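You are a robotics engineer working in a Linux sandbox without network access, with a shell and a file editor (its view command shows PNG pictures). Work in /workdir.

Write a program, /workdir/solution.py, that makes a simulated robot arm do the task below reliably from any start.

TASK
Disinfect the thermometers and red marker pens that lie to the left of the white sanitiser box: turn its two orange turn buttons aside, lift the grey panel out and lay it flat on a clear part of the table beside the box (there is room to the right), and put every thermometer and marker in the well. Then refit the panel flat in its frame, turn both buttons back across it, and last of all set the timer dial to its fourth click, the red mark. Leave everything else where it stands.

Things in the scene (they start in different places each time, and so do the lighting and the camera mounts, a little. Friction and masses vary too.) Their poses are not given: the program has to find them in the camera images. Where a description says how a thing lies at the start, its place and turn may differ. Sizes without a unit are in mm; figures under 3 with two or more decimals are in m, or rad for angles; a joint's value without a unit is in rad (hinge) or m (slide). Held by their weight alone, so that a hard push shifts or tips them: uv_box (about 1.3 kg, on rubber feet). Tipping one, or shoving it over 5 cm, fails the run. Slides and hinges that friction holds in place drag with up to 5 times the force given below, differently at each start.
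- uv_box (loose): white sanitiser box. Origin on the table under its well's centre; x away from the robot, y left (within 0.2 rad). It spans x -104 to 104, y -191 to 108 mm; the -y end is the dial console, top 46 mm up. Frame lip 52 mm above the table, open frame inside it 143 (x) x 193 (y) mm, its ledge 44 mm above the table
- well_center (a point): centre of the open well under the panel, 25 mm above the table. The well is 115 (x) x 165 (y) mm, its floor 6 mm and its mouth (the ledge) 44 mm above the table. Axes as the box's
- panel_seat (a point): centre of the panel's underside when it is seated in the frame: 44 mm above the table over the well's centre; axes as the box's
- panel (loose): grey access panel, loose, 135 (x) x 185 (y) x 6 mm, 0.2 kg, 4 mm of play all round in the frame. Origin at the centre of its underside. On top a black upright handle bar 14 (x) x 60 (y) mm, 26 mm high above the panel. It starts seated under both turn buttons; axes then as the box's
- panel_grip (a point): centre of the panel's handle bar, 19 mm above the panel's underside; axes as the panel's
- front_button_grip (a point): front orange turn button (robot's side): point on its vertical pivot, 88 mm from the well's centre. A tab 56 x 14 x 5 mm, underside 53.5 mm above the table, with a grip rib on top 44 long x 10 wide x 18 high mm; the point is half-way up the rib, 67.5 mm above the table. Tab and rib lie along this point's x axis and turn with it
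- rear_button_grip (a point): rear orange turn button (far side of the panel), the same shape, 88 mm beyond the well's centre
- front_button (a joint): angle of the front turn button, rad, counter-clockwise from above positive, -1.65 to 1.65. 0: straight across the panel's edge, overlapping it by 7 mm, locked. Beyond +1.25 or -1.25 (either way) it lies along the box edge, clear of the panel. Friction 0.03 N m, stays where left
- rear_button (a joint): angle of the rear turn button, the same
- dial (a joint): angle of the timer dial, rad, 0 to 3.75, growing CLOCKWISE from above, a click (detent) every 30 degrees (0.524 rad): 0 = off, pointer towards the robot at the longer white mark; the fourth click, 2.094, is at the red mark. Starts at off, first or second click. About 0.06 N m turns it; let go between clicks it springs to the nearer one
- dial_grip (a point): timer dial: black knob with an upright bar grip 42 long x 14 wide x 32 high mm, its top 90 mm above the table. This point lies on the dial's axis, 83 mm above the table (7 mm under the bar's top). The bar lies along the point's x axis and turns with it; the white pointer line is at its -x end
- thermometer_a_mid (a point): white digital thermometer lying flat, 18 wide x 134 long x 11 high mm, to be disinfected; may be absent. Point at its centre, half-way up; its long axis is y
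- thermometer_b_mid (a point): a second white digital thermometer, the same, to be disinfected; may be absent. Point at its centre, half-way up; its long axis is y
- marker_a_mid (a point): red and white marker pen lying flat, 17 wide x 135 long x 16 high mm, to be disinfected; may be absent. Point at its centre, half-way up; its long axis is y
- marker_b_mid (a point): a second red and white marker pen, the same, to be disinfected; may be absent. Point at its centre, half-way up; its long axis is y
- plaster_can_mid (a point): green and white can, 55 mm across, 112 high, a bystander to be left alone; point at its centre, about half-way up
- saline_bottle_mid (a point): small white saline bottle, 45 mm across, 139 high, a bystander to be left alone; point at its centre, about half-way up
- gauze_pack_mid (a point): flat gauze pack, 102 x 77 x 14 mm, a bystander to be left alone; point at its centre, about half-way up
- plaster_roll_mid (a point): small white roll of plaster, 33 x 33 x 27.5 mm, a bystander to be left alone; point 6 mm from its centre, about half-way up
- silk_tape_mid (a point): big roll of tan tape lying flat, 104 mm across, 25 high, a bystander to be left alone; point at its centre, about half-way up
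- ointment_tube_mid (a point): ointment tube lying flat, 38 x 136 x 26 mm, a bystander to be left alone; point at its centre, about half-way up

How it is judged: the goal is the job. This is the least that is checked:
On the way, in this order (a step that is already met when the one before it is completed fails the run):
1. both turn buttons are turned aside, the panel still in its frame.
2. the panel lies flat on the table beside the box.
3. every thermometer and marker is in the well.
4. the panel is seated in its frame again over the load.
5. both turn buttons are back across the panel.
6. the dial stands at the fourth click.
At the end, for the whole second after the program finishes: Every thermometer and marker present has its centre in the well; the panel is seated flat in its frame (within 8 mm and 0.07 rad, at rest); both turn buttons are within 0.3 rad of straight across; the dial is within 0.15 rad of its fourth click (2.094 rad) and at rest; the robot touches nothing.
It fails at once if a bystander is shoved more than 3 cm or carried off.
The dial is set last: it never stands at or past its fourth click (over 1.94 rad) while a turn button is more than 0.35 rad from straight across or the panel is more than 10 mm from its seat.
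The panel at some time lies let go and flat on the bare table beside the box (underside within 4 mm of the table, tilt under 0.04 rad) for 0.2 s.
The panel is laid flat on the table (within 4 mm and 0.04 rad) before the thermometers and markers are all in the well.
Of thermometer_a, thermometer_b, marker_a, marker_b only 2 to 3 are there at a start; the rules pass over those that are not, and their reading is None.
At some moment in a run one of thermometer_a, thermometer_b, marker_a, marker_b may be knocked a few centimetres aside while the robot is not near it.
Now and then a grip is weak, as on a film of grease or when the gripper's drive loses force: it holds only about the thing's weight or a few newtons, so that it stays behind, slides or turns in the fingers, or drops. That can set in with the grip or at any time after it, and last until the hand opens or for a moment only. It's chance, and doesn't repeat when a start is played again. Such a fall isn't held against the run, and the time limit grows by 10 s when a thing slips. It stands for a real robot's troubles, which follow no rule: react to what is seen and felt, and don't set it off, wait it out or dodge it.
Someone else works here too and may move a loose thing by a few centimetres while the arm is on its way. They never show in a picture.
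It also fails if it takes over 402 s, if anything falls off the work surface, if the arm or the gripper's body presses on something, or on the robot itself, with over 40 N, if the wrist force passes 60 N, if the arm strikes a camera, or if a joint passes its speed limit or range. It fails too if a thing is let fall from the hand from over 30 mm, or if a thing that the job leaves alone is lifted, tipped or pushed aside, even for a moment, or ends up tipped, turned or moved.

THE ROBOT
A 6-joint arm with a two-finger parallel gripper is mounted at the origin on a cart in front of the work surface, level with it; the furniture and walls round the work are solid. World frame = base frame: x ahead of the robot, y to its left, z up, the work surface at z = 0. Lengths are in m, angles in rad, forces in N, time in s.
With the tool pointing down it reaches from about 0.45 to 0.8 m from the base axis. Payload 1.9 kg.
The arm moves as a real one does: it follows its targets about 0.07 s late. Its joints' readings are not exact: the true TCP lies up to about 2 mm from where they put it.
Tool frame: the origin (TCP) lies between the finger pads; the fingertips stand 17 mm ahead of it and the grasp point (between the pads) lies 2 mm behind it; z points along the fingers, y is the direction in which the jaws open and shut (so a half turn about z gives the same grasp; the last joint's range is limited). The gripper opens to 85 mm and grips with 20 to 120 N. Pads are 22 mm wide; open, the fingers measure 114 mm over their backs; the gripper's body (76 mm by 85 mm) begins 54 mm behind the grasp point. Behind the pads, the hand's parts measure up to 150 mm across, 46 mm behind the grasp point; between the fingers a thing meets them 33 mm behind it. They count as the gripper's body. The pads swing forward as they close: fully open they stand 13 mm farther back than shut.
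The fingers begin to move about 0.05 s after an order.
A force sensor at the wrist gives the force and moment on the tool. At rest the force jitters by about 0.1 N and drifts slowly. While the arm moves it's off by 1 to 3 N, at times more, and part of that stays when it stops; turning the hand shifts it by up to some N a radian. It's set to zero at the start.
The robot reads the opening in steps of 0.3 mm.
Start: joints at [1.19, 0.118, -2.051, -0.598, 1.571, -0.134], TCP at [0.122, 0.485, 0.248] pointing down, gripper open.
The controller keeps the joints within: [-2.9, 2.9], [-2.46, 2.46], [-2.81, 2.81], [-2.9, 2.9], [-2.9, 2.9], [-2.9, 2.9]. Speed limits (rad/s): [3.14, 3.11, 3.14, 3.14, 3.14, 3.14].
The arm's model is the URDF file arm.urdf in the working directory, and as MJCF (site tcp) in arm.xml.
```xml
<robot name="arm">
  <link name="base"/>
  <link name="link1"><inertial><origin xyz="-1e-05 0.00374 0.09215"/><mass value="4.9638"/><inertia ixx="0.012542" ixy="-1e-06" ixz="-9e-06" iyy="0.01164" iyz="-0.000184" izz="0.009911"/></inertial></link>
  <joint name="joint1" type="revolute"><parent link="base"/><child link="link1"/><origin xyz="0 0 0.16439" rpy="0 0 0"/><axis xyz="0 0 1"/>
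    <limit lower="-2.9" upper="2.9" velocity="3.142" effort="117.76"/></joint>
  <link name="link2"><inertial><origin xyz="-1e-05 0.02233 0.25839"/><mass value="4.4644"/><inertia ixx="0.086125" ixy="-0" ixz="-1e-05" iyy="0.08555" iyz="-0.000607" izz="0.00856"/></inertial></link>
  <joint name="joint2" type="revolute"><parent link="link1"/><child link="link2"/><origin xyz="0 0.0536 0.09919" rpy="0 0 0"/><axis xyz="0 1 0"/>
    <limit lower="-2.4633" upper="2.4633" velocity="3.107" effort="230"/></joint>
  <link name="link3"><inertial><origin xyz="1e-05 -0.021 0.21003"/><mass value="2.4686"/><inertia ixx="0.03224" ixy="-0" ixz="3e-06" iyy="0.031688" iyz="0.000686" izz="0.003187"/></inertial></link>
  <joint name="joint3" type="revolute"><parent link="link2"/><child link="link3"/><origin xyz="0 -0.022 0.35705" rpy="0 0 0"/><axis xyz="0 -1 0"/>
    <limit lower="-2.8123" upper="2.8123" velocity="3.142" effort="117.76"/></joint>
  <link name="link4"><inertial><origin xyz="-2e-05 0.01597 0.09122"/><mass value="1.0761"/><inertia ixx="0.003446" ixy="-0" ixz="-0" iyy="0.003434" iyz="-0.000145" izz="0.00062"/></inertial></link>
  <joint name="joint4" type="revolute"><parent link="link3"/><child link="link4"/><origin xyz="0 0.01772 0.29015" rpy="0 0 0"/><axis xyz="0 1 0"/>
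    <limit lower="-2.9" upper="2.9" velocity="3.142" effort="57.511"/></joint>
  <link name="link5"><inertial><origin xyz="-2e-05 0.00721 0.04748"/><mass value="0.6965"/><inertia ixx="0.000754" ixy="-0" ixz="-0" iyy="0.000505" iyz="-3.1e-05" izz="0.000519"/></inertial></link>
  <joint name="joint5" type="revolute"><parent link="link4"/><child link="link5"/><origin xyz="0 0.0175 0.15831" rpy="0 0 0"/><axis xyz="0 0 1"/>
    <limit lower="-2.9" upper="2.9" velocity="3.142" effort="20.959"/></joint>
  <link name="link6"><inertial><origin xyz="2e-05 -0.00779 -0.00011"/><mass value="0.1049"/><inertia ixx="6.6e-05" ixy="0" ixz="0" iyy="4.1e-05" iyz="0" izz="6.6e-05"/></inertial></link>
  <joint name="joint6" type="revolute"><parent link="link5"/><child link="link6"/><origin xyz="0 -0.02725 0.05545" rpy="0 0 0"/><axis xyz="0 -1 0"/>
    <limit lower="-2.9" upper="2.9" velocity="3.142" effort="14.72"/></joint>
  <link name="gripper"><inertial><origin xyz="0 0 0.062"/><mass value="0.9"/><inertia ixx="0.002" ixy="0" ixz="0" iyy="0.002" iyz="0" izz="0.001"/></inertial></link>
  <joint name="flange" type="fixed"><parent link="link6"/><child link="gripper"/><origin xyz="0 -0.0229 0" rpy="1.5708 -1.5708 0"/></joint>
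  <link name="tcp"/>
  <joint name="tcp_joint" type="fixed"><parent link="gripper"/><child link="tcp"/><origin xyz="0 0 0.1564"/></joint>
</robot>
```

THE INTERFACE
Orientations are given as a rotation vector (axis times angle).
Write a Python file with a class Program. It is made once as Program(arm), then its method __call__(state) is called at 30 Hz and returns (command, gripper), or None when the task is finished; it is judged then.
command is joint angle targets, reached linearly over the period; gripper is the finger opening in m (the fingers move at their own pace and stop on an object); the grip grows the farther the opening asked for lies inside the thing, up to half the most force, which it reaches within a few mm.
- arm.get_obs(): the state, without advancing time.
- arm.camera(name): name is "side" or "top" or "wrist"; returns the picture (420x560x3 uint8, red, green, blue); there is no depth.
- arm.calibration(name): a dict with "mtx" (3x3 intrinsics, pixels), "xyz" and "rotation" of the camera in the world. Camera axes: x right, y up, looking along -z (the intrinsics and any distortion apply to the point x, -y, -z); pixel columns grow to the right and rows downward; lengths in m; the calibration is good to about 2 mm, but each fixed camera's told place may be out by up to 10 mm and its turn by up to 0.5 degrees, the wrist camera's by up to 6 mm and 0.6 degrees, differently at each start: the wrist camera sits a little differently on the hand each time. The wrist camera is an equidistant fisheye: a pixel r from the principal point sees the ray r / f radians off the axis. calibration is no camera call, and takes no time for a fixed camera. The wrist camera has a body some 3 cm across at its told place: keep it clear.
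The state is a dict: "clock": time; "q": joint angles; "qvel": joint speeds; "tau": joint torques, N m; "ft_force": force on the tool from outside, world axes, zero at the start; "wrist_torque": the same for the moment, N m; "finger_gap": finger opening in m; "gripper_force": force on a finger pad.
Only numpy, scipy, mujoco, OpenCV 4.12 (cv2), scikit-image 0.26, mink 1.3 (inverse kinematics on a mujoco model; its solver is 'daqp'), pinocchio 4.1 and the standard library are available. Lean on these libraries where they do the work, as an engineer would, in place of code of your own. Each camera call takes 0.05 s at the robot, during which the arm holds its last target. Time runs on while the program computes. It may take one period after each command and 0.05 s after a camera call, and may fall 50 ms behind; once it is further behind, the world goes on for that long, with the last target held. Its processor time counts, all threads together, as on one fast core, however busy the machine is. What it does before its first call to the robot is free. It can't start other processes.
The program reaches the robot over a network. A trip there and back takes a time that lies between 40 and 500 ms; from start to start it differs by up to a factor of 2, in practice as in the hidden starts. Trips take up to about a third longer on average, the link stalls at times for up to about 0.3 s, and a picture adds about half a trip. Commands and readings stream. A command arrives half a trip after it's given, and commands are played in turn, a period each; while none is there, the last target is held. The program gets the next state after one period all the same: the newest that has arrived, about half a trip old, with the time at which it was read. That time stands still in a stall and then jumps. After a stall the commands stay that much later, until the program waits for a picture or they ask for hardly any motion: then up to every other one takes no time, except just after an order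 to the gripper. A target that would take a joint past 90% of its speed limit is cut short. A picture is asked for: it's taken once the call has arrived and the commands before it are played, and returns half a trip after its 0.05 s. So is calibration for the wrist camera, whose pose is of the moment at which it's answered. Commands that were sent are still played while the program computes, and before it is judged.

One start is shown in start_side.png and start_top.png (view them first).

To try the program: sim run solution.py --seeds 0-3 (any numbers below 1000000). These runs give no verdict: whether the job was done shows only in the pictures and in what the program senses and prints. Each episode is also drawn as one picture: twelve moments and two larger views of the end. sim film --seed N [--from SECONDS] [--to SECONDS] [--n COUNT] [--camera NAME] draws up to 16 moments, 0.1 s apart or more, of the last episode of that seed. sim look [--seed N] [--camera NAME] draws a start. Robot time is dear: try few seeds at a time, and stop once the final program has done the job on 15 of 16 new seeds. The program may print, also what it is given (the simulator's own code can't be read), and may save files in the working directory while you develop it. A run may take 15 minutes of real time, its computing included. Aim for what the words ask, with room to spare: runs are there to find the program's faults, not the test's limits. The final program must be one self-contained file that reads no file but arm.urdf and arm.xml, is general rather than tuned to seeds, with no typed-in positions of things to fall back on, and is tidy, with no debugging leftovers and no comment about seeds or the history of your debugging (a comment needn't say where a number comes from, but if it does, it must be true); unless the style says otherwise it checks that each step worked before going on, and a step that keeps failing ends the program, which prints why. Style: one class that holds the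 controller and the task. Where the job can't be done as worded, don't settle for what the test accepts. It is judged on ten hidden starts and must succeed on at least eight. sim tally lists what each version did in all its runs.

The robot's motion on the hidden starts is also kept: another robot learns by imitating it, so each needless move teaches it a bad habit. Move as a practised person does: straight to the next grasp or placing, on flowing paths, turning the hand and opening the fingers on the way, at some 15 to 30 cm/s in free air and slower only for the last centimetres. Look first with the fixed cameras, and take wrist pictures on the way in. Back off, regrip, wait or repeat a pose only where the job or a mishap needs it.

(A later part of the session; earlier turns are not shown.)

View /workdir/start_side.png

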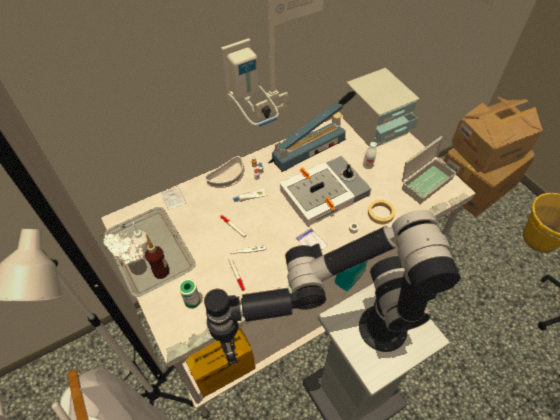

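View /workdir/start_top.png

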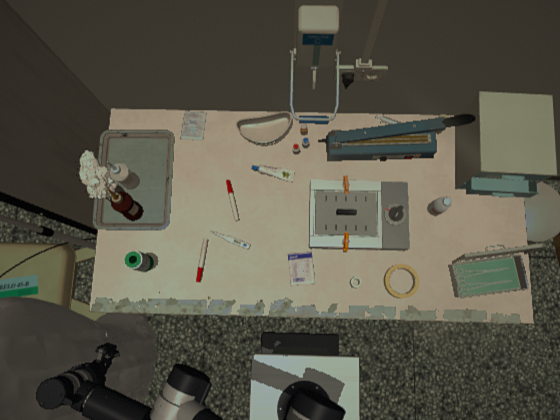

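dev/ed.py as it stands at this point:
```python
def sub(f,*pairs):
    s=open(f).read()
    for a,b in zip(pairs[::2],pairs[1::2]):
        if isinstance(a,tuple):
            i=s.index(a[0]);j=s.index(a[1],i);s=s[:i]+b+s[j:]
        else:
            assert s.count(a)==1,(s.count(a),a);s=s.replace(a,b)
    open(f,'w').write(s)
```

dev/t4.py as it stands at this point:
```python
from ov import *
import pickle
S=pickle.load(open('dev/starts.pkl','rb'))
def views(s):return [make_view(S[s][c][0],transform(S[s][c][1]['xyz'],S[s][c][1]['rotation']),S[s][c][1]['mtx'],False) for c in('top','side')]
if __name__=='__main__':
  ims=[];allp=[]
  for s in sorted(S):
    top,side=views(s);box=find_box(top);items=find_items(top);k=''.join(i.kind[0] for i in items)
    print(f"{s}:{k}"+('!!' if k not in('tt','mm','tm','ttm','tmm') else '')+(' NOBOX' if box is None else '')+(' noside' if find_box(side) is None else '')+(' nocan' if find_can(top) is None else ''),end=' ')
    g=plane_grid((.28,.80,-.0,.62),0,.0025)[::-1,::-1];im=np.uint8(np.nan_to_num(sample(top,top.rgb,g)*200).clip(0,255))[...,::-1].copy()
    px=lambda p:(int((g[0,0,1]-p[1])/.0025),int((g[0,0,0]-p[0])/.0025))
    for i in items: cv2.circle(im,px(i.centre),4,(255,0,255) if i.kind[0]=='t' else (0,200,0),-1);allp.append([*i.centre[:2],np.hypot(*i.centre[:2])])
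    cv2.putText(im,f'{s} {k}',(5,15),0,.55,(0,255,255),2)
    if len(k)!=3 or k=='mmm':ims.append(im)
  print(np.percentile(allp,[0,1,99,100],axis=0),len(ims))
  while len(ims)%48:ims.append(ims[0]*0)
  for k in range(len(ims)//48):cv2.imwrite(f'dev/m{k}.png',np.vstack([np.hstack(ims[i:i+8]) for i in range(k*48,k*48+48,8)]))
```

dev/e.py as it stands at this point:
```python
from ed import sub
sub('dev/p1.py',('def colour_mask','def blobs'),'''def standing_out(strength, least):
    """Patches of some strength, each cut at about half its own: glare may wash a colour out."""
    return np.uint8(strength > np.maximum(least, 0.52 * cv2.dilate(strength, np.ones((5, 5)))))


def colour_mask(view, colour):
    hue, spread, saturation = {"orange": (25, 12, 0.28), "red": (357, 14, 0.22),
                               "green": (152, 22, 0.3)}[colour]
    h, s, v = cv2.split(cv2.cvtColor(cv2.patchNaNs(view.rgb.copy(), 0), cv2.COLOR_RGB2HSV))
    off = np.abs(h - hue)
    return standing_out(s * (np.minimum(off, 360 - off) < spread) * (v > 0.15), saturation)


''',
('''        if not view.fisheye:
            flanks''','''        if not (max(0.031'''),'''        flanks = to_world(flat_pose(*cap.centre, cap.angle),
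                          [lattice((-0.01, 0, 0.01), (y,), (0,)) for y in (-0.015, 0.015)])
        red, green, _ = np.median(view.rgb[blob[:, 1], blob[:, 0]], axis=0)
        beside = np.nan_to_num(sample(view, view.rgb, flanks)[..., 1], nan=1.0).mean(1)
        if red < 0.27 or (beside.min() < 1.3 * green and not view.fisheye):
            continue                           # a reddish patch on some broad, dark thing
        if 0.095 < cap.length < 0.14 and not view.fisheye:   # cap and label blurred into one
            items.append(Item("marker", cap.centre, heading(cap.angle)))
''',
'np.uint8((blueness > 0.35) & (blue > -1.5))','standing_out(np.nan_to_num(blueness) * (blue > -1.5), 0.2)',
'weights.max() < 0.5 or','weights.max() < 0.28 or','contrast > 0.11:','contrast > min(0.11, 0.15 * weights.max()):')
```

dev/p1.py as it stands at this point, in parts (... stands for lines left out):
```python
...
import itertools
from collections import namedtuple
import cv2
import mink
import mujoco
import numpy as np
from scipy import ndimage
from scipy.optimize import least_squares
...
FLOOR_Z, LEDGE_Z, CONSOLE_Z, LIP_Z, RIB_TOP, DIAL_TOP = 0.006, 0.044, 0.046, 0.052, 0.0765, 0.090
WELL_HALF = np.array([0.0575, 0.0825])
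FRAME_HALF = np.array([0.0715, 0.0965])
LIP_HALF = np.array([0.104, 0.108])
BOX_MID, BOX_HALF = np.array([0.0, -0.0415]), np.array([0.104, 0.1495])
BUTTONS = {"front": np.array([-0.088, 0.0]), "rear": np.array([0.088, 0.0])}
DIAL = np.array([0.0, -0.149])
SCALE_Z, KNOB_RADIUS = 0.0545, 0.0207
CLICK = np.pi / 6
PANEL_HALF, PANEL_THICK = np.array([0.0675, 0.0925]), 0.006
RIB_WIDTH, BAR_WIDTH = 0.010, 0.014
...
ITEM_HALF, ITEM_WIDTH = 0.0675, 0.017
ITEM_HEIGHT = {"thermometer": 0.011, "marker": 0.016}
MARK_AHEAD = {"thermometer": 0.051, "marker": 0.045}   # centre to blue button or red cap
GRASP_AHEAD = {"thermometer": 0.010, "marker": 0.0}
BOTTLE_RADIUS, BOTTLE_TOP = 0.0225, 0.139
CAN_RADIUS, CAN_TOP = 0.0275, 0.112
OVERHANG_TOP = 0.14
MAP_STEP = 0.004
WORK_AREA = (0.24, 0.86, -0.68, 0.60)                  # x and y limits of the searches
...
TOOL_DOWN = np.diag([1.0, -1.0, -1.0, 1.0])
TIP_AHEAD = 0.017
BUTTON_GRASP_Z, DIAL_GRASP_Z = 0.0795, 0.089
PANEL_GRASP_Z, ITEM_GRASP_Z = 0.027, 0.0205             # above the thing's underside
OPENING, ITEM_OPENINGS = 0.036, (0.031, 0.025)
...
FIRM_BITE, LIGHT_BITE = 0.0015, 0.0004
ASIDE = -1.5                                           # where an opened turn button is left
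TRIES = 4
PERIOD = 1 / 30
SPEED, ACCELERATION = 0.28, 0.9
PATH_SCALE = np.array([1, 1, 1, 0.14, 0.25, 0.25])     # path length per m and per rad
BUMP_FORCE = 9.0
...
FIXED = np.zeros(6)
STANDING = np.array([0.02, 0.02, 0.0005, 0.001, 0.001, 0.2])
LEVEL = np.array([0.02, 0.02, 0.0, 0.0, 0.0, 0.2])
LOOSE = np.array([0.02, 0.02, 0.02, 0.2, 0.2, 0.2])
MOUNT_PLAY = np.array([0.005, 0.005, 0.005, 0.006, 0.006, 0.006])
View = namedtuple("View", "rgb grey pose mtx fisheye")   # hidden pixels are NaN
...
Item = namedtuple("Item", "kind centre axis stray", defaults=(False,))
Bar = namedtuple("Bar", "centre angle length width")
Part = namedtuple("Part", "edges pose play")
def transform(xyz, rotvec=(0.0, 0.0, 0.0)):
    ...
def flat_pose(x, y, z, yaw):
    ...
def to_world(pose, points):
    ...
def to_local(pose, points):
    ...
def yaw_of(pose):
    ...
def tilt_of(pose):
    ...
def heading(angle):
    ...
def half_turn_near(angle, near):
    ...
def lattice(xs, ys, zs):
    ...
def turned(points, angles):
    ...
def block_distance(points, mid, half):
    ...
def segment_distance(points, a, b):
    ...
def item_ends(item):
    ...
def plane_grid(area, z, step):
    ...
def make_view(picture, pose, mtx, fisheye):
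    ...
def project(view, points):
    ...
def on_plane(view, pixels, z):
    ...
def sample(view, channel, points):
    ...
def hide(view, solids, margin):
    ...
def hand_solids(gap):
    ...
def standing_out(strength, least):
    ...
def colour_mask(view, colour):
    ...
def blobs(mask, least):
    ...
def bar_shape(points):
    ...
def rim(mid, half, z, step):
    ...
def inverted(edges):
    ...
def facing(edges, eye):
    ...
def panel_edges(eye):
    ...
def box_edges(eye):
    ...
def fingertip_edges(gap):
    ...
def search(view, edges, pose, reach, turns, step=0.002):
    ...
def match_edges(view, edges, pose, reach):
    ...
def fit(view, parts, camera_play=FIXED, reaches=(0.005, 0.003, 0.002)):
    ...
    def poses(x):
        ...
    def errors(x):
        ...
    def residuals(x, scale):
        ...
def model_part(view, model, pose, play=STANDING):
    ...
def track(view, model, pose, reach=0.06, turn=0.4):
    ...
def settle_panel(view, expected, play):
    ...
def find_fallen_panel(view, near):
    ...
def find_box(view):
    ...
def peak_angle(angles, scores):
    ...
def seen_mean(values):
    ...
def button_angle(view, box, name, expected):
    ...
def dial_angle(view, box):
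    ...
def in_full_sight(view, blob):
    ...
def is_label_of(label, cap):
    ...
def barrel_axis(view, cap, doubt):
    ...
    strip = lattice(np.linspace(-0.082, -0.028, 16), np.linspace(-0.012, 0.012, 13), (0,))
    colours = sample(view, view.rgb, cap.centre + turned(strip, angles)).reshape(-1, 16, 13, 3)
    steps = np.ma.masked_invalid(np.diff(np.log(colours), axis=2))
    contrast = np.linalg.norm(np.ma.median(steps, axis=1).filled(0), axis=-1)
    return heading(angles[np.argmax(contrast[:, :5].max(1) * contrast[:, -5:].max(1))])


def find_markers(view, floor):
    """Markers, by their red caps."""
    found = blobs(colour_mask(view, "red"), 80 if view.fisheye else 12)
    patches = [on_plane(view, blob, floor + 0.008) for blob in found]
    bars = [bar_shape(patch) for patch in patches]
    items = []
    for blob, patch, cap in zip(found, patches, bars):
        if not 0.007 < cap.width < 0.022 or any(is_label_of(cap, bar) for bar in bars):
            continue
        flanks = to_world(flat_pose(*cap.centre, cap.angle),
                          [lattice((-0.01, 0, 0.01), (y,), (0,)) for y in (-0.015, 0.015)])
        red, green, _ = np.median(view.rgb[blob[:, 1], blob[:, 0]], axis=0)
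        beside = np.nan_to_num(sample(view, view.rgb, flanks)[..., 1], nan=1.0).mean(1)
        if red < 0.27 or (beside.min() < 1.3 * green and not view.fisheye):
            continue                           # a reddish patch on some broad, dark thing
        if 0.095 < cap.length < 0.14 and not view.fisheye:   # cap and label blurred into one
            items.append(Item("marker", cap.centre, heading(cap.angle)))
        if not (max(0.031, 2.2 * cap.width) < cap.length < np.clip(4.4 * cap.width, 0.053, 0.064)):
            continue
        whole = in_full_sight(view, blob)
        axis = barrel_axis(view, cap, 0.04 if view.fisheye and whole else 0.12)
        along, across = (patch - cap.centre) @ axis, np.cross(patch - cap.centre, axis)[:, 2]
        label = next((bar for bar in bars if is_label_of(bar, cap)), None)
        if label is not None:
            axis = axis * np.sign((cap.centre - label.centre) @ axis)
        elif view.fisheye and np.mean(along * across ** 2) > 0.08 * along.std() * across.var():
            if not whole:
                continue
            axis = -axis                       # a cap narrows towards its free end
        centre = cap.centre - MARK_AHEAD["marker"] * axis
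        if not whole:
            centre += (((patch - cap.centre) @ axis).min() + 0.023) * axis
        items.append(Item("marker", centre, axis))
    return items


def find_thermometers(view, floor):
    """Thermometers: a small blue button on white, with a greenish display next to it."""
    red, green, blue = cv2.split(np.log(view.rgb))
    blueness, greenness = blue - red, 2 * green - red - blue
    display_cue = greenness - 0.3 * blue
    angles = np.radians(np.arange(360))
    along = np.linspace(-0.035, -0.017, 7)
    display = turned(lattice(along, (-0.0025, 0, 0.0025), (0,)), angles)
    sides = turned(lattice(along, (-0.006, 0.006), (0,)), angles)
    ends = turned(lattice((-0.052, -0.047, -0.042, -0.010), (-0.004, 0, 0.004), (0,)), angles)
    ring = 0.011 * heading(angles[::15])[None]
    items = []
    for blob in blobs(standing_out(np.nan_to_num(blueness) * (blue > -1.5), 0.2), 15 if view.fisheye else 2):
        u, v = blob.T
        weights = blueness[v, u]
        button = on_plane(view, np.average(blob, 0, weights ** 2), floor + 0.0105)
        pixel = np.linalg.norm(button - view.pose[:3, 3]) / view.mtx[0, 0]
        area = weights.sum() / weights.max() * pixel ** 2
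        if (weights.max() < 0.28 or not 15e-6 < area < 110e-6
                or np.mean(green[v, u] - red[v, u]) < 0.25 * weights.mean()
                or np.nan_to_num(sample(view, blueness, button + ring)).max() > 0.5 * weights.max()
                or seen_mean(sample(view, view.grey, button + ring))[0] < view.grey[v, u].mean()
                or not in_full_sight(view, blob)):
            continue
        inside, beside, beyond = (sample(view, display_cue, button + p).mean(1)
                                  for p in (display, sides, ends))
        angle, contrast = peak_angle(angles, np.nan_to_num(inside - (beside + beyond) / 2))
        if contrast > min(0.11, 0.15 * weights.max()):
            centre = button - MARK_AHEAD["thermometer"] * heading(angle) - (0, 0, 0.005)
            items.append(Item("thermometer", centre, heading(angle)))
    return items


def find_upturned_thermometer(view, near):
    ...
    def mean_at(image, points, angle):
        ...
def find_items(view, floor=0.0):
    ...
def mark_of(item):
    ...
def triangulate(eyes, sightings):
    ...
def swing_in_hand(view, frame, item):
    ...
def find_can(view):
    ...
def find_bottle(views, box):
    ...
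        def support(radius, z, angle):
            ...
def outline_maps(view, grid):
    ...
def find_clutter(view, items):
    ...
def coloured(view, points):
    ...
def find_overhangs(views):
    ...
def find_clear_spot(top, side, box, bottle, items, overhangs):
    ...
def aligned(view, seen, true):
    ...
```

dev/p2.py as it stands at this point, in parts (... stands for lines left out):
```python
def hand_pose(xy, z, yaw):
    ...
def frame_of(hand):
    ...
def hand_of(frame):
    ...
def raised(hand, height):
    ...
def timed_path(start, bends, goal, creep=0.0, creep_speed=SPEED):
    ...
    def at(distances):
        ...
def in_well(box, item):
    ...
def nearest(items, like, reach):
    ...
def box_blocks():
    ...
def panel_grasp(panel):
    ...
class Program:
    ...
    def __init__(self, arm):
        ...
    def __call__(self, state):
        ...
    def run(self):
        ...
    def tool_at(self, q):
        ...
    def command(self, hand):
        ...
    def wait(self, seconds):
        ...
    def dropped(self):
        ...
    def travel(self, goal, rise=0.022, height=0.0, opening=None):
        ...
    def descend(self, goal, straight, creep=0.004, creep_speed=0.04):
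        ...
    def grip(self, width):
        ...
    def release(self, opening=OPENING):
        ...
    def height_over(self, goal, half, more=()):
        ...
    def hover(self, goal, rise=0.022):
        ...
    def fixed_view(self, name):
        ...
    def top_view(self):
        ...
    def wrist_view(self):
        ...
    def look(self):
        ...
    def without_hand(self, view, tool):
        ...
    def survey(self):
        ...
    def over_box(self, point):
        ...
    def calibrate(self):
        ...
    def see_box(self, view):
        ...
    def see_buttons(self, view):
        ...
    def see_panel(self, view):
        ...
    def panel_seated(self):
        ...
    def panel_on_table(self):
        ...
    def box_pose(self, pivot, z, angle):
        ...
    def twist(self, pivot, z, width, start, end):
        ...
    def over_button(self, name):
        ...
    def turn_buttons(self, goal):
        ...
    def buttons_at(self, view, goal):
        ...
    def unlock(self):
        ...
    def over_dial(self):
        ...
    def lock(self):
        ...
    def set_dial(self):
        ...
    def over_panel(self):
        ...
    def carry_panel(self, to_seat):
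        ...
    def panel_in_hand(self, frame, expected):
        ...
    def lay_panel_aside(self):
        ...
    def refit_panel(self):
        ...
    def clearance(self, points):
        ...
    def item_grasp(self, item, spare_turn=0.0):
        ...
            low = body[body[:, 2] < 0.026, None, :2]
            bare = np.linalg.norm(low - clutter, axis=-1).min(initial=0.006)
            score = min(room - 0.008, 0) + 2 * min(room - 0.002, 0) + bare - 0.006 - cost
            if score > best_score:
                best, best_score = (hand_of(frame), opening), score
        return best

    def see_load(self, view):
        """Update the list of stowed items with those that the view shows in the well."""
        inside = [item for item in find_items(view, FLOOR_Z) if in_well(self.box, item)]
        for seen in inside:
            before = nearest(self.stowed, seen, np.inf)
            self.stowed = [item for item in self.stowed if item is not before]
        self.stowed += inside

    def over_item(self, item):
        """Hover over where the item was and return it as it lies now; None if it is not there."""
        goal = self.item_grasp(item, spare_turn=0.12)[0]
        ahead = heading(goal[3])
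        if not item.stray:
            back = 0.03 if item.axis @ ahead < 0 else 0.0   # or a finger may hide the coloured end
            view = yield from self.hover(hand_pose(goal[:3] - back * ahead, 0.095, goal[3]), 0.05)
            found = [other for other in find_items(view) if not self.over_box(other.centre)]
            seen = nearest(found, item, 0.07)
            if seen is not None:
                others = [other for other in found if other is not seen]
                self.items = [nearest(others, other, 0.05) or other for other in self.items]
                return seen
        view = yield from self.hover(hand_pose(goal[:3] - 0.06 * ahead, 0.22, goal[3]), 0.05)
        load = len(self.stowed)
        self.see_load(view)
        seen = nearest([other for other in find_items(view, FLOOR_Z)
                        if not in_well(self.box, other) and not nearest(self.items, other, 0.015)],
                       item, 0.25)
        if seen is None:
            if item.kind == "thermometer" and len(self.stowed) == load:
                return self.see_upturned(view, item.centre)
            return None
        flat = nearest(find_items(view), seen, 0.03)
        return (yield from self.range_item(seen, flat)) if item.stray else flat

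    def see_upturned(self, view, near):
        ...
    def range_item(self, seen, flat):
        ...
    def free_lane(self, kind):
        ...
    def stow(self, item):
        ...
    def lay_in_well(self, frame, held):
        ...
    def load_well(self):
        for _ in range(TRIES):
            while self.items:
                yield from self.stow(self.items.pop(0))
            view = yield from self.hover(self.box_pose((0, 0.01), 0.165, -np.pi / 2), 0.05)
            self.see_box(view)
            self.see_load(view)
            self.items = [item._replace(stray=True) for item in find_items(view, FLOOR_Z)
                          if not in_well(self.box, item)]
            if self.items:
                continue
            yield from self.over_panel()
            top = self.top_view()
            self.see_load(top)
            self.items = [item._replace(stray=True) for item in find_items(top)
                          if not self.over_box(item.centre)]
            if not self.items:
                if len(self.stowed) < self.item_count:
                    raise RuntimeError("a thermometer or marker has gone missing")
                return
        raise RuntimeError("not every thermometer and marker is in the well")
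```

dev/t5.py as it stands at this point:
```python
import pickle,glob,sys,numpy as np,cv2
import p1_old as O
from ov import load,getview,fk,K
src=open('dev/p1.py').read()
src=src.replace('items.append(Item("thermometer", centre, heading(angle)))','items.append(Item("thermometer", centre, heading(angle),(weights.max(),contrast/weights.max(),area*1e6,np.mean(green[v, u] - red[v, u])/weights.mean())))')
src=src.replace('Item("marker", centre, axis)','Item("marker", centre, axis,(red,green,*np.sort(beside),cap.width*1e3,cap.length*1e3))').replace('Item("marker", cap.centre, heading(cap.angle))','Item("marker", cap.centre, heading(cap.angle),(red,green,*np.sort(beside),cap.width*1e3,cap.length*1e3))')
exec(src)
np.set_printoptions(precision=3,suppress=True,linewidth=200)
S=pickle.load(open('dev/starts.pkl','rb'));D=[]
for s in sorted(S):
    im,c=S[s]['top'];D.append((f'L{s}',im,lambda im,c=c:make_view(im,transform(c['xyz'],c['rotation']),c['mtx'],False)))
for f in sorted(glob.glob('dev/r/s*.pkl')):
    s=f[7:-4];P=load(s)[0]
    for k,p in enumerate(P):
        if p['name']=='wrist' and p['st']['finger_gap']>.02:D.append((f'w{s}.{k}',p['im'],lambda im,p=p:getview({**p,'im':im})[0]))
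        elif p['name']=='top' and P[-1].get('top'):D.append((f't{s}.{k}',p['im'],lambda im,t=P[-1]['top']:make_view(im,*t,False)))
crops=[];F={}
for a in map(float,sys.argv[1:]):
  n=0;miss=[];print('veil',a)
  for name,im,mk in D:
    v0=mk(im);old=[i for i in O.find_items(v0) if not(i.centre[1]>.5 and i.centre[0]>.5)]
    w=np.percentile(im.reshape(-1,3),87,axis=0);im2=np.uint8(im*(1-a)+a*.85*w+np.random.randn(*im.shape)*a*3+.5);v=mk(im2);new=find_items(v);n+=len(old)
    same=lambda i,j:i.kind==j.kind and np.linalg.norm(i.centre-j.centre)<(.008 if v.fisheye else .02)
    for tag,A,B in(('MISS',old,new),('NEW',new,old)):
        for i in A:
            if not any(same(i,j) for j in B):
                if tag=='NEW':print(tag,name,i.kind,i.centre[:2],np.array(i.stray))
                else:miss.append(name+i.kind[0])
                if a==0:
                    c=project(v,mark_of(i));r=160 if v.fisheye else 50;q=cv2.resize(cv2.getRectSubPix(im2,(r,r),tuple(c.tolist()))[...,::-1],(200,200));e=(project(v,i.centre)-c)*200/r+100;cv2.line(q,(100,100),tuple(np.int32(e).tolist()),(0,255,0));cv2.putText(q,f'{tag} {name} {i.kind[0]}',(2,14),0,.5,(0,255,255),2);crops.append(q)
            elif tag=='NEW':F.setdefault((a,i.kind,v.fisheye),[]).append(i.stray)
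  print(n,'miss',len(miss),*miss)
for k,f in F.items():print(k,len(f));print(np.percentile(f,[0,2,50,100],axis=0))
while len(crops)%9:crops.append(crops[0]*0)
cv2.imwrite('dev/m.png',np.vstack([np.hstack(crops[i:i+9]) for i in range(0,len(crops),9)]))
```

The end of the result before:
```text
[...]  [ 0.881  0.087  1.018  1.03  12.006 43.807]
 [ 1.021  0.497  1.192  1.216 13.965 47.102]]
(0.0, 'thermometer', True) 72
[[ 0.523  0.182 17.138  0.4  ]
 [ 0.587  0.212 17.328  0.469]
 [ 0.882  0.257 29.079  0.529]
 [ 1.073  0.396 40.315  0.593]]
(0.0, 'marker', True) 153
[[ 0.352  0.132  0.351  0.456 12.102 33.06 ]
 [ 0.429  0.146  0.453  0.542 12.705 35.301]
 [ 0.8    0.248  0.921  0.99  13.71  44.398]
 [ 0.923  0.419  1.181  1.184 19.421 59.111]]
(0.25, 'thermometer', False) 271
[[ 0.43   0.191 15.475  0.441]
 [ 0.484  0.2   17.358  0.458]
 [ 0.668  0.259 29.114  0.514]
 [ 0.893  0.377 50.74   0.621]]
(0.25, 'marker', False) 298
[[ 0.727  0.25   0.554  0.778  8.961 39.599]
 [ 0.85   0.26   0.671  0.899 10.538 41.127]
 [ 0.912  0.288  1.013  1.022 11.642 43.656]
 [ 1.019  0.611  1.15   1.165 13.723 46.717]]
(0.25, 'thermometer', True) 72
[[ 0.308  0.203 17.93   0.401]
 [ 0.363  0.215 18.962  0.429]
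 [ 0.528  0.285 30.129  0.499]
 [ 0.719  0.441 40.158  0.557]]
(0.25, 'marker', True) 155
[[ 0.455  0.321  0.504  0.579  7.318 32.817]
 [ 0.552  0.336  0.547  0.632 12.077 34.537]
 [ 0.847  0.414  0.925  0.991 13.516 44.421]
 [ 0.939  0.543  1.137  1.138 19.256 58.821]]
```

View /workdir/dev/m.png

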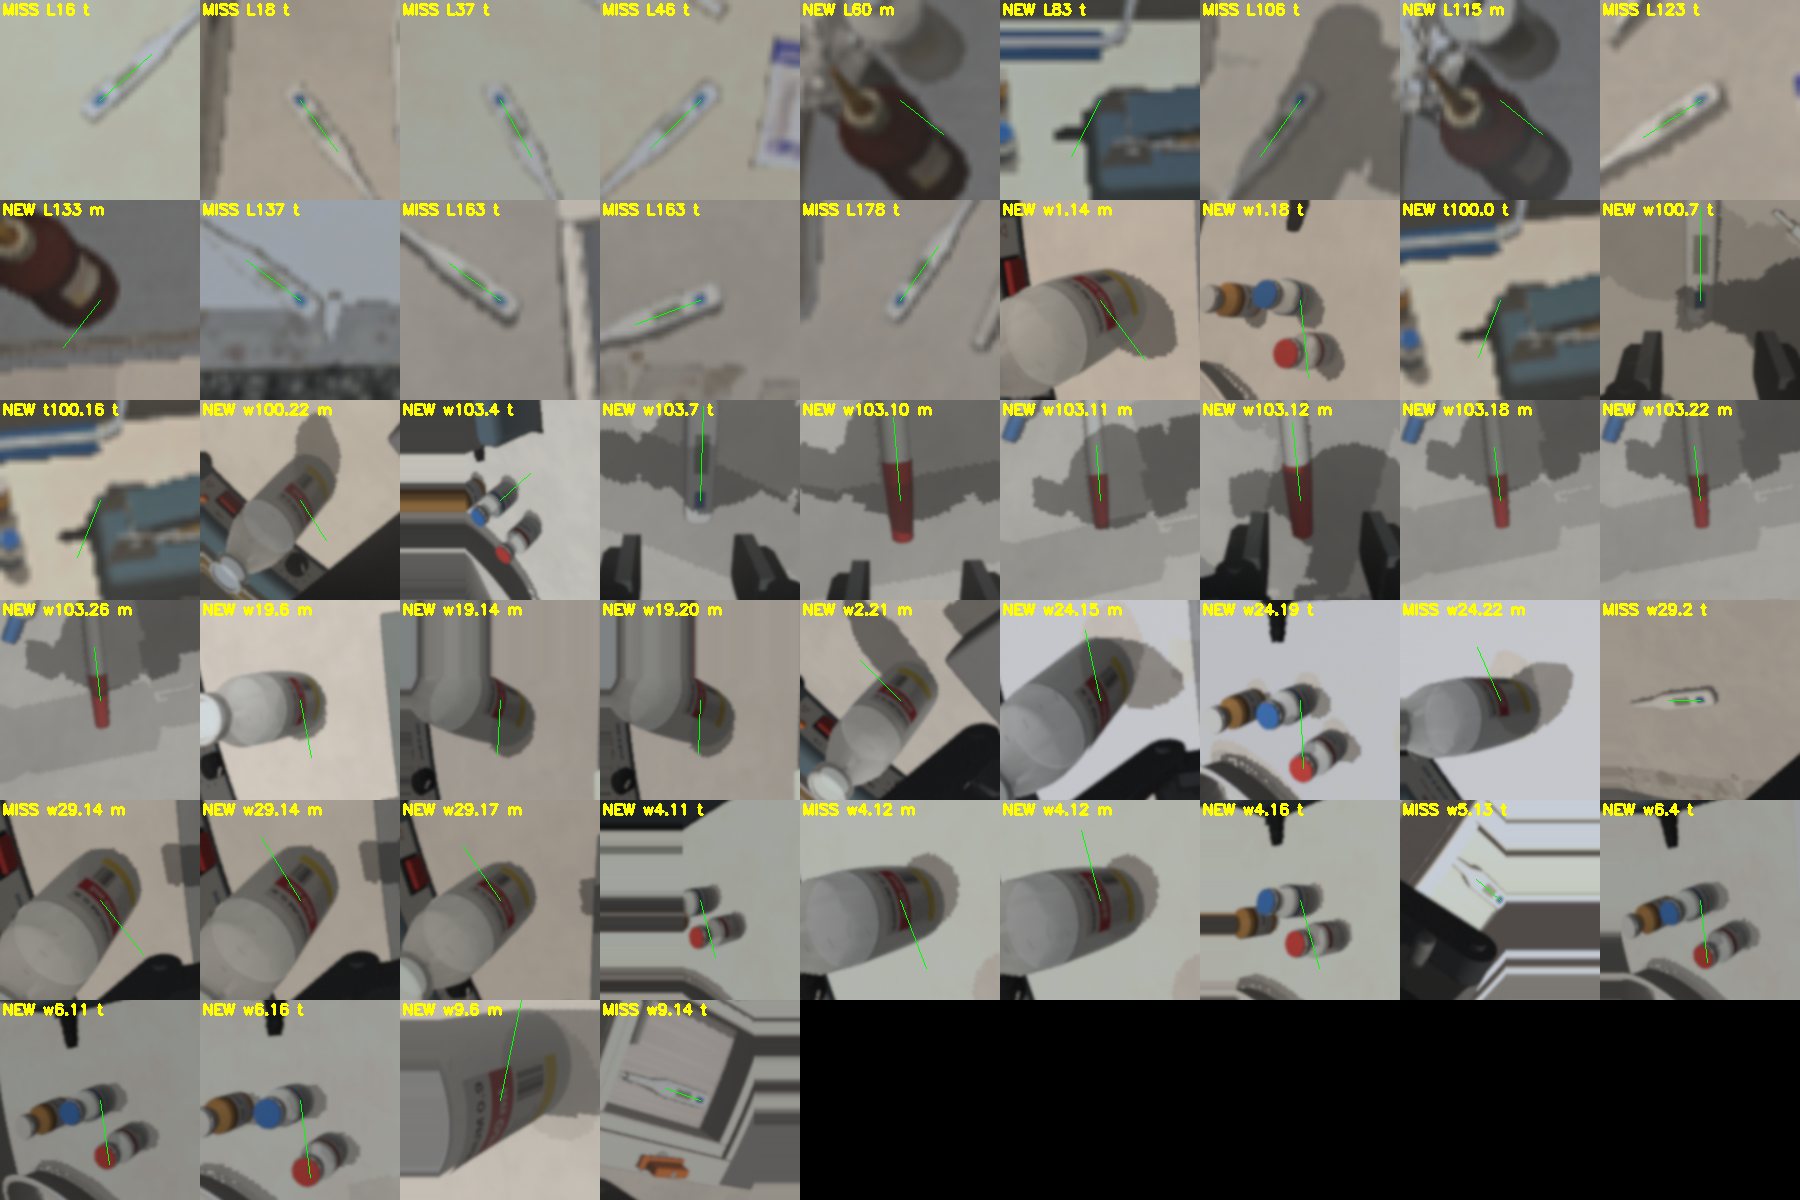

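```bash
cd /workdir && cat > dev/e.py <<'E'
from ed import sub
sub('dev/p1.py',
('''        flanks = to_world(flat_pose(*cap''','''        if not (max(0.031'''),'''        if not is_bright_red(view, blob, cap):
            continue
        if 0.095 < cap.length < 0.14 and not view.fisheye:   # cap and label blurred into one
            items.append(Item("marker", cap.centre, heading(cap.angle)))
''',
'def find_markers','''def is_bright_red(view, blob, bar):
    """Whether a red bar stands out as a marker's cap does, unlike a patch on a brown thing."""
    red, green, _ = np.median(view.rgb[blob[:, 1], blob[:, 0]], axis=0)
    flanks = to_world(flat_pose(*bar.centre, bar.angle),
                      [lattice((-0.01, 0, 0.01), (y,), (0,)) for y in (-0.015, 0.015)])
    beside = seen_mean(sample(view, view.rgb, flanks)[..., 1])
    if view.fisheye:
        return red > 0.4 * beside.mean() and red - green > 0.1
    return red > 0.57 * beside.mean() and red - green > 0.2 and beside.min() > 1.2 * green


def find_markers''',
('    for blob in blobs(standing_out(np.nan','        inside, beside'),'''    blue_mask = standing_out(np.nan_to_num(blueness) * (blue > -1.7), 0.2)
    for blob in blobs(blue_mask, 8 if view.fisheye else 1):
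        u, v = blob.T
        weights = blueness[v, u]
        peak = weights.max()
        if (peak < (0.28 if view.fisheye else 0.38)
                or not 0.33 < np.mean(green[v, u] - red[v, u]) / weights.mean() < 0.9):
            continue
        button = on_plane(view, np.average(blob, 0, weights ** 2), floor + 0.0105)
        pixel = np.linalg.norm(button - view.pose[:3, 3]) / view.mtx[0, 0]
        if (not 8e-6 < weights.sum() / peak * pixel ** 2 < 80e-6
                or np.nan_to_num(sample(view, blueness, button + ring)).max() > 0.5 * peak
                or seen_mean(sample(view, view.grey, button + ring))[0] < view.grey[v, u].mean()
                or not in_full_sight(view, blob)):
            continue
''','min(0.11, 0.15 * weights.max())','min(0.11, 0.18 * peak)','< 0.82]','< 0.795]')
sub('dev/p2.py','''    def see_load(self, view):''','''    def items_in(self, view, floor=0.0):
        """The items in a view, leaving out the red label of the bottle."""
        return [item for item in find_items(view, floor)
                if np.linalg.norm(mark_of(item)[:2] - self.bottle) > 0.08]

    def see_load(self, view):''',
'found = [other for other in find_items(view) if','found = [other for other in self.items_in(view) if',
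'''                self.items = [nearest(others, other, 0.05) or other for other in self.items]
''','''                self.items = [nearest([now for now in others if now.axis @ before.axis > 0],
                                      before, 0.05) or before for before in self.items]
''',
'[other for other in find_items(view, FLOOR_Z)\n','[other for other in self.items_in(view, FLOOR_Z)\n',
'''            self.items = [item._replace(stray=True) for item in find_items(view, FLOOR_Z)
                          if not in_well(self.box, item)]
''','''            missing = len(self.stowed) < self.item_count
            self.items = [item._replace(stray=True) for item in self.items_in(view, FLOOR_Z)
                          if not in_well(self.box, item)
                          and (missing or self.over_box(item_ends(item)))]
''','for item in find_items(top)\n','for item in self.items_in(top)\n')
E
PYTHONPATH=dev python3 dev/e.py
sed -i 's/(red,green,\*np.sort(beside),cap.width/(*np.median(view.rgb[blob[:, 1], blob[:, 0]],0)@[[1,1],[0,-1],[0,0]],cap.width/g; s/area\*1e6/weights.sum()\/peak*pixel**2*1e6/' dev/t5.py; python3 dev/t5.py 0 0.12 0.25; python3 dev/t4.py | tr ' ' '\n' | grep -B1 -E '!!|NO|no' | tr '\n' ' ';python3 dev/t4.py | tail -4 | cut -c1-60
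```

```text
veil 0.0
NEW w1.2 thermometer [0.442 0.375] [ 0.771  0.262 17.038  0.528]
NEW w1.14 marker [ 0.688 -0.255] [ 0.455  0.19   9.969 37.319]
NEW w100.7 thermometer [0.639 0.262] [ 0.422  0.514 38.943  0.441]
NEW w100.22 marker [ 0.732 -0.225] [ 0.408  0.112 14.88  36.63 ]
NEW w103.7 thermometer [0.544 0.236] [ 0.474  0.431 36.982  0.457]
NEW w103.10 marker [0.66  0.267] [ 0.474  0.191 13.587 44.584]
NEW w103.11 marker [0.659 0.267] [ 0.552  0.223 12.985 43.455]
NEW w103.12 marker [0.407 0.389] [ 0.452  0.185 13.624 43.791]
NEW w103.18 marker [0.661 0.268] [ 0.639  0.273 12.623 44.234]
NEW w103.22 marker [0.661 0.268] [ 0.645  0.285 12.706 44.331]
NEW w103.26 marker [0.661 0.268] [ 0.639  0.279 12.743 44.412]
NEW w19.6 marker [ 0.68  -0.217] [ 0.399  0.143  8.193 34.015]
NEW w19.14 marker [ 0.692 -0.235] [ 0.358  0.141 10.32  31.332]
NEW w19.20 marker [ 0.692 -0.236] [ 0.372  0.15  10.07  31.608]
NEW w2.21 marker [ 0.696 -0.33 ] [ 0.409  0.173 12.955 35.672]
NEW w24.15 marker [ 0.683 -0.297] [ 0.303  0.133 10.145 33.045]
NEW w29.14 marker [ 0.729 -0.312] [ 0.455  0.216 12.112 38.82 ]
NEW w29.16 thermometer [0.589 0.023] [ 0.896  0.237 16.631  0.517]
NEW w4.12 marker [ 0.685 -0.313] [ 0.369  0.172 10.696 37.674]
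NEW w9.3 thermometer [0.386 0.367] [ 0.533  0.297 21.685  0.442]
NEW w9.6 marker [ 0.694 -0.321] [ 0.389  0.132 12.836 33.86 ]
NEW w9.18 thermometer [0.52  0.051] [ 0.765  0.258 15.893  0.495]
805 miss 4 w24.22m w29.14m w29.20t w4.12m
veil 0.12
NEW w1.2 thermometer [0.442 0.375] [ 0.656  0.273 17.687  0.51 ]
NEW w1.14 marker [ 0.689 -0.255] [ 0.511  0.178 10.085 38.134]
NEW w100.7 thermometer [0.639 0.262] [ 0.336  0.558 34.86   0.455]
NEW w103.4 thermometer [ 0.774 -0.016] [ 0.312  0.212 33.76   0.383]
NEW w103.7 thermometer [0.544 0.236] [ 0.375  0.436 35.037  0.445]
NEW w103.10 marker [0.66  0.267] [ 0.53   0.17  13.049 44.98 ]
NEW w103.11 marker [0.659 0.267] [ 0.604  0.208 12.355 43.095]
NEW w103.12 marker [0.406 0.389] [ 0.509  0.17  13.067 43.914]
NEW w103.18 marker [0.661 0.268] [ 0.681  0.255 12.4   44.103]
NEW w103.22 marker [0.661 0.269] [ 0.687  0.259 12.459 44.238]
NEW w103.26 marker [0.661 0.269] [ 0.681  0.252 12.374 44.142]
NEW w19.6 marker [ 0.681 -0.217] [ 0.466  0.132  7.766 34.693]
NEW w19.14 marker [ 0.693 -0.235] [ 0.424  0.128 10.223 31.672]
NEW w19.20 marker [ 0.691 -0.235] [ 0.427  0.133  9.762 31.847]
NEW w2.21 marker [ 0.696 -0.33 ] [ 0.472  0.162 12.892 36.46 ]
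NEW w24.15 marker [ 0.685 -0.298] [ 0.376  0.121  9.816 31.441]
NEW w24.22 marker [ 0.683 -0.239] [ 0.379  0.116  8.828 31.571]
NEW w29.14 marker [ 0.73  -0.312] [ 0.512  0.198 11.959 38.49 ]
NEW w29.16 thermometer [0.589 0.023] [ 0.733  0.256 18.076  0.507]
NEW w44.2 thermometer [0.332 0.299] [ 0.657  0.255 13.322  0.507]
NEW w7.23 marker [ 0.714 -0.344] [ 0.413  0.136 16.682 37.082]
NEW w9.3 thermometer [0.386 0.366] [ 0.451  0.316 23.536  0.425]
NEW w9.18 thermometer [0.52  0.052] [ 0.64   0.274 17.164  0.493]
805 miss 3 w24.22m w29.14m w29.20t
veil 0.25
NEW w1.2 thermometer [0.442 0.375] [ 0.531  0.29  17.618  0.491]
NEW w103.7 thermometer [0.544 0.236] [ 0.283  0.458 29.939  0.438]
NEW w103.10 marker [0.661 0.267] [ 0.594  0.152 11.484 45.854]
NEW w103.11 marker [0.659 0.266] [ 0.663  0.187 10.64  41.555]
NEW w103.12 marker [0.406 0.389] [ 0.575  0.154 11.422 43.526]
NEW t103.17 thermometer [ 0.512 -0.103] [ 0.632  0.268 36.993  0.516]
NEW w103.18 marker [0.66  0.269] [ 0.731  0.228 11.481 43.733]
NEW t103.21 thermometer [ 0.511 -0.103] [ 0.657  0.27  36.436  0.506]
NEW w103.22 marker [0.66 0.27] [ 0.738  0.238 11.239 43.683]
NEW t103.25 thermometer [ 0.511 -0.103] [ 0.632  0.276 37.492  0.507]
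NEW w103.26 marker [0.66  0.269] [ 0.738  0.238 11.139 43.97 ]
NEW t103.29 thermometer [ 0.511 -0.103] [ 0.627  0.279 37.672  0.508]
NEW w19.14 marker [ 0.692 -0.234] [ 0.503  0.132  9.656 33.469]
NEW w2.21 marker [ 0.697 -0.33 ] [ 0.54   0.147 12.86  38.651]
NEW w29.16 thermometer [0.589 0.023] [ 0.579  0.277 18.429  0.488]
NEW w29.17 marker [ 0.696 -0.237] [ 0.575  0.164 10.463 38.303]
NEW w4.6 marker [ 0.701 -0.227] [ 0.495  0.174 17.476 39.513]
NEW w44.2 thermometer [0.332 0.299] [ 0.523  0.266 13.535  0.484]
NEW w7.23 marker [ 0.715 -0.344] [ 0.489  0.125 16.015 39.035]
NEW w9.3 thermometer [0.386 0.366] [ 0.36   0.326 20.14   0.446]
NEW w9.18 thermometer [0.52  0.052] [ 0.51   0.289 17.887  0.473]
805 miss 7 w103.12m t103.17t t103.21t t103.25t t103.29t w29.20t w4.6m
(0.0, 'thermometer', False) 276
[[ 0.599  0.15   9.655  0.464]
 [ 0.693  0.169 12.253  0.487]
 [ 1.021  0.231 25.401  0.55 ]
 [ 1.525  0.489 49.266  0.66 ]]
(0.0, 'marker', False) 298
[[ 0.641  0.359  9.436 40.07 ]
 [ 0.8    0.506 10.847 40.88 ]
 [ 0.881  0.77  12.006 43.807]
 [ 1.021  0.918 13.965 47.102]]
(0.0, 'thermometer', True) 74
[[ 0.523  0.182 13.484  0.458]
 [ 0.643  0.212 14.799  0.483]
 [ 0.882  0.258 28.51   0.529]
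 [ 1.073  0.396 40.315  0.593]]
(0.0, 'marker', True) 153
[[ 0.352  0.22  12.102 33.06 ]
 [ 0.429  0.276 12.705 35.301]
 [ 0.8    0.527 13.71  44.398]
 [ 0.923  0.631 19.421 59.111]]
(0.12, 'thermometer', False) 276
[[ 0.515  0.174  9.655  0.458]
 [ 0.591  0.187 15.765  0.471]
 [ 0.842  0.244 27.863  0.53 ]
 [ 1.161  0.36  50.33   0.636]]
(0.12, 'marker', False) 298
[[ 0.683  0.326  8.961 40.383]
 [ 0.823  0.453 10.742 40.745]
 [ 0.896  0.693 11.832 43.724]
 [ 1.022  0.825 13.817 46.637]]
(0.12, 'thermometer', True) 74
[[ 0.434  0.191 14.696  0.436]
 [ 0.533  0.22  16.53   0.467]
 [ 0.695  0.274 29.478  0.516]
 [ 0.864  0.4   40.668  0.571]]
(0.12, 'marker', True) 154
[[ 0.421  0.152 10.731 33.028]
 [ 0.481  0.242 12.487 35.018]
 [ 0.821  0.476 13.642 44.362]
 [ 0.928  0.567 19.241 59.022]]
(0.25, 'thermometer', False) 272
[[ 0.409  0.191 14.892  0.437]
 [ 0.489  0.207 16.661  0.456]
 [ 0.671  0.259 28.702  0.512]
 [ 0.891  0.367 50.479  0.609]]
(0.25, 'marker', False) 298
[[ 0.731  0.29   8.961 40.33 ]
 [ 0.847  0.391 10.516 40.824]
 [ 0.912  0.607 11.655 43.598]
 [ 1.022  0.718 13.537 46.717]]
(0.25, 'thermometer', True) 74
[[ 0.366  0.207 14.51   0.429]
 [ 0.409  0.217 17.036  0.438]
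 [ 0.534  0.284 29.768  0.499]
 [ 0.701  0.393 40.249  0.556]]
(0.25, 'marker', True) 154
[[ 0.455  0.108  8.368 32.37 ]
 [ 0.552  0.209 12.114 34.203]
 [ 0.849  0.412 13.48  44.452]
 [ 0.939  0.496 19.086 58.798]]
0:ttm 1:tmm 2:tmm 3:tmm 4:tm 5:ttm 6:tm 7:tmm 8:ttm 9:ttm 10
 [0.3205 0.1743 0.4322]
 [0.6669 0.4216 0.7153]
 [0.693  0.4345 0.7167]] 74
```

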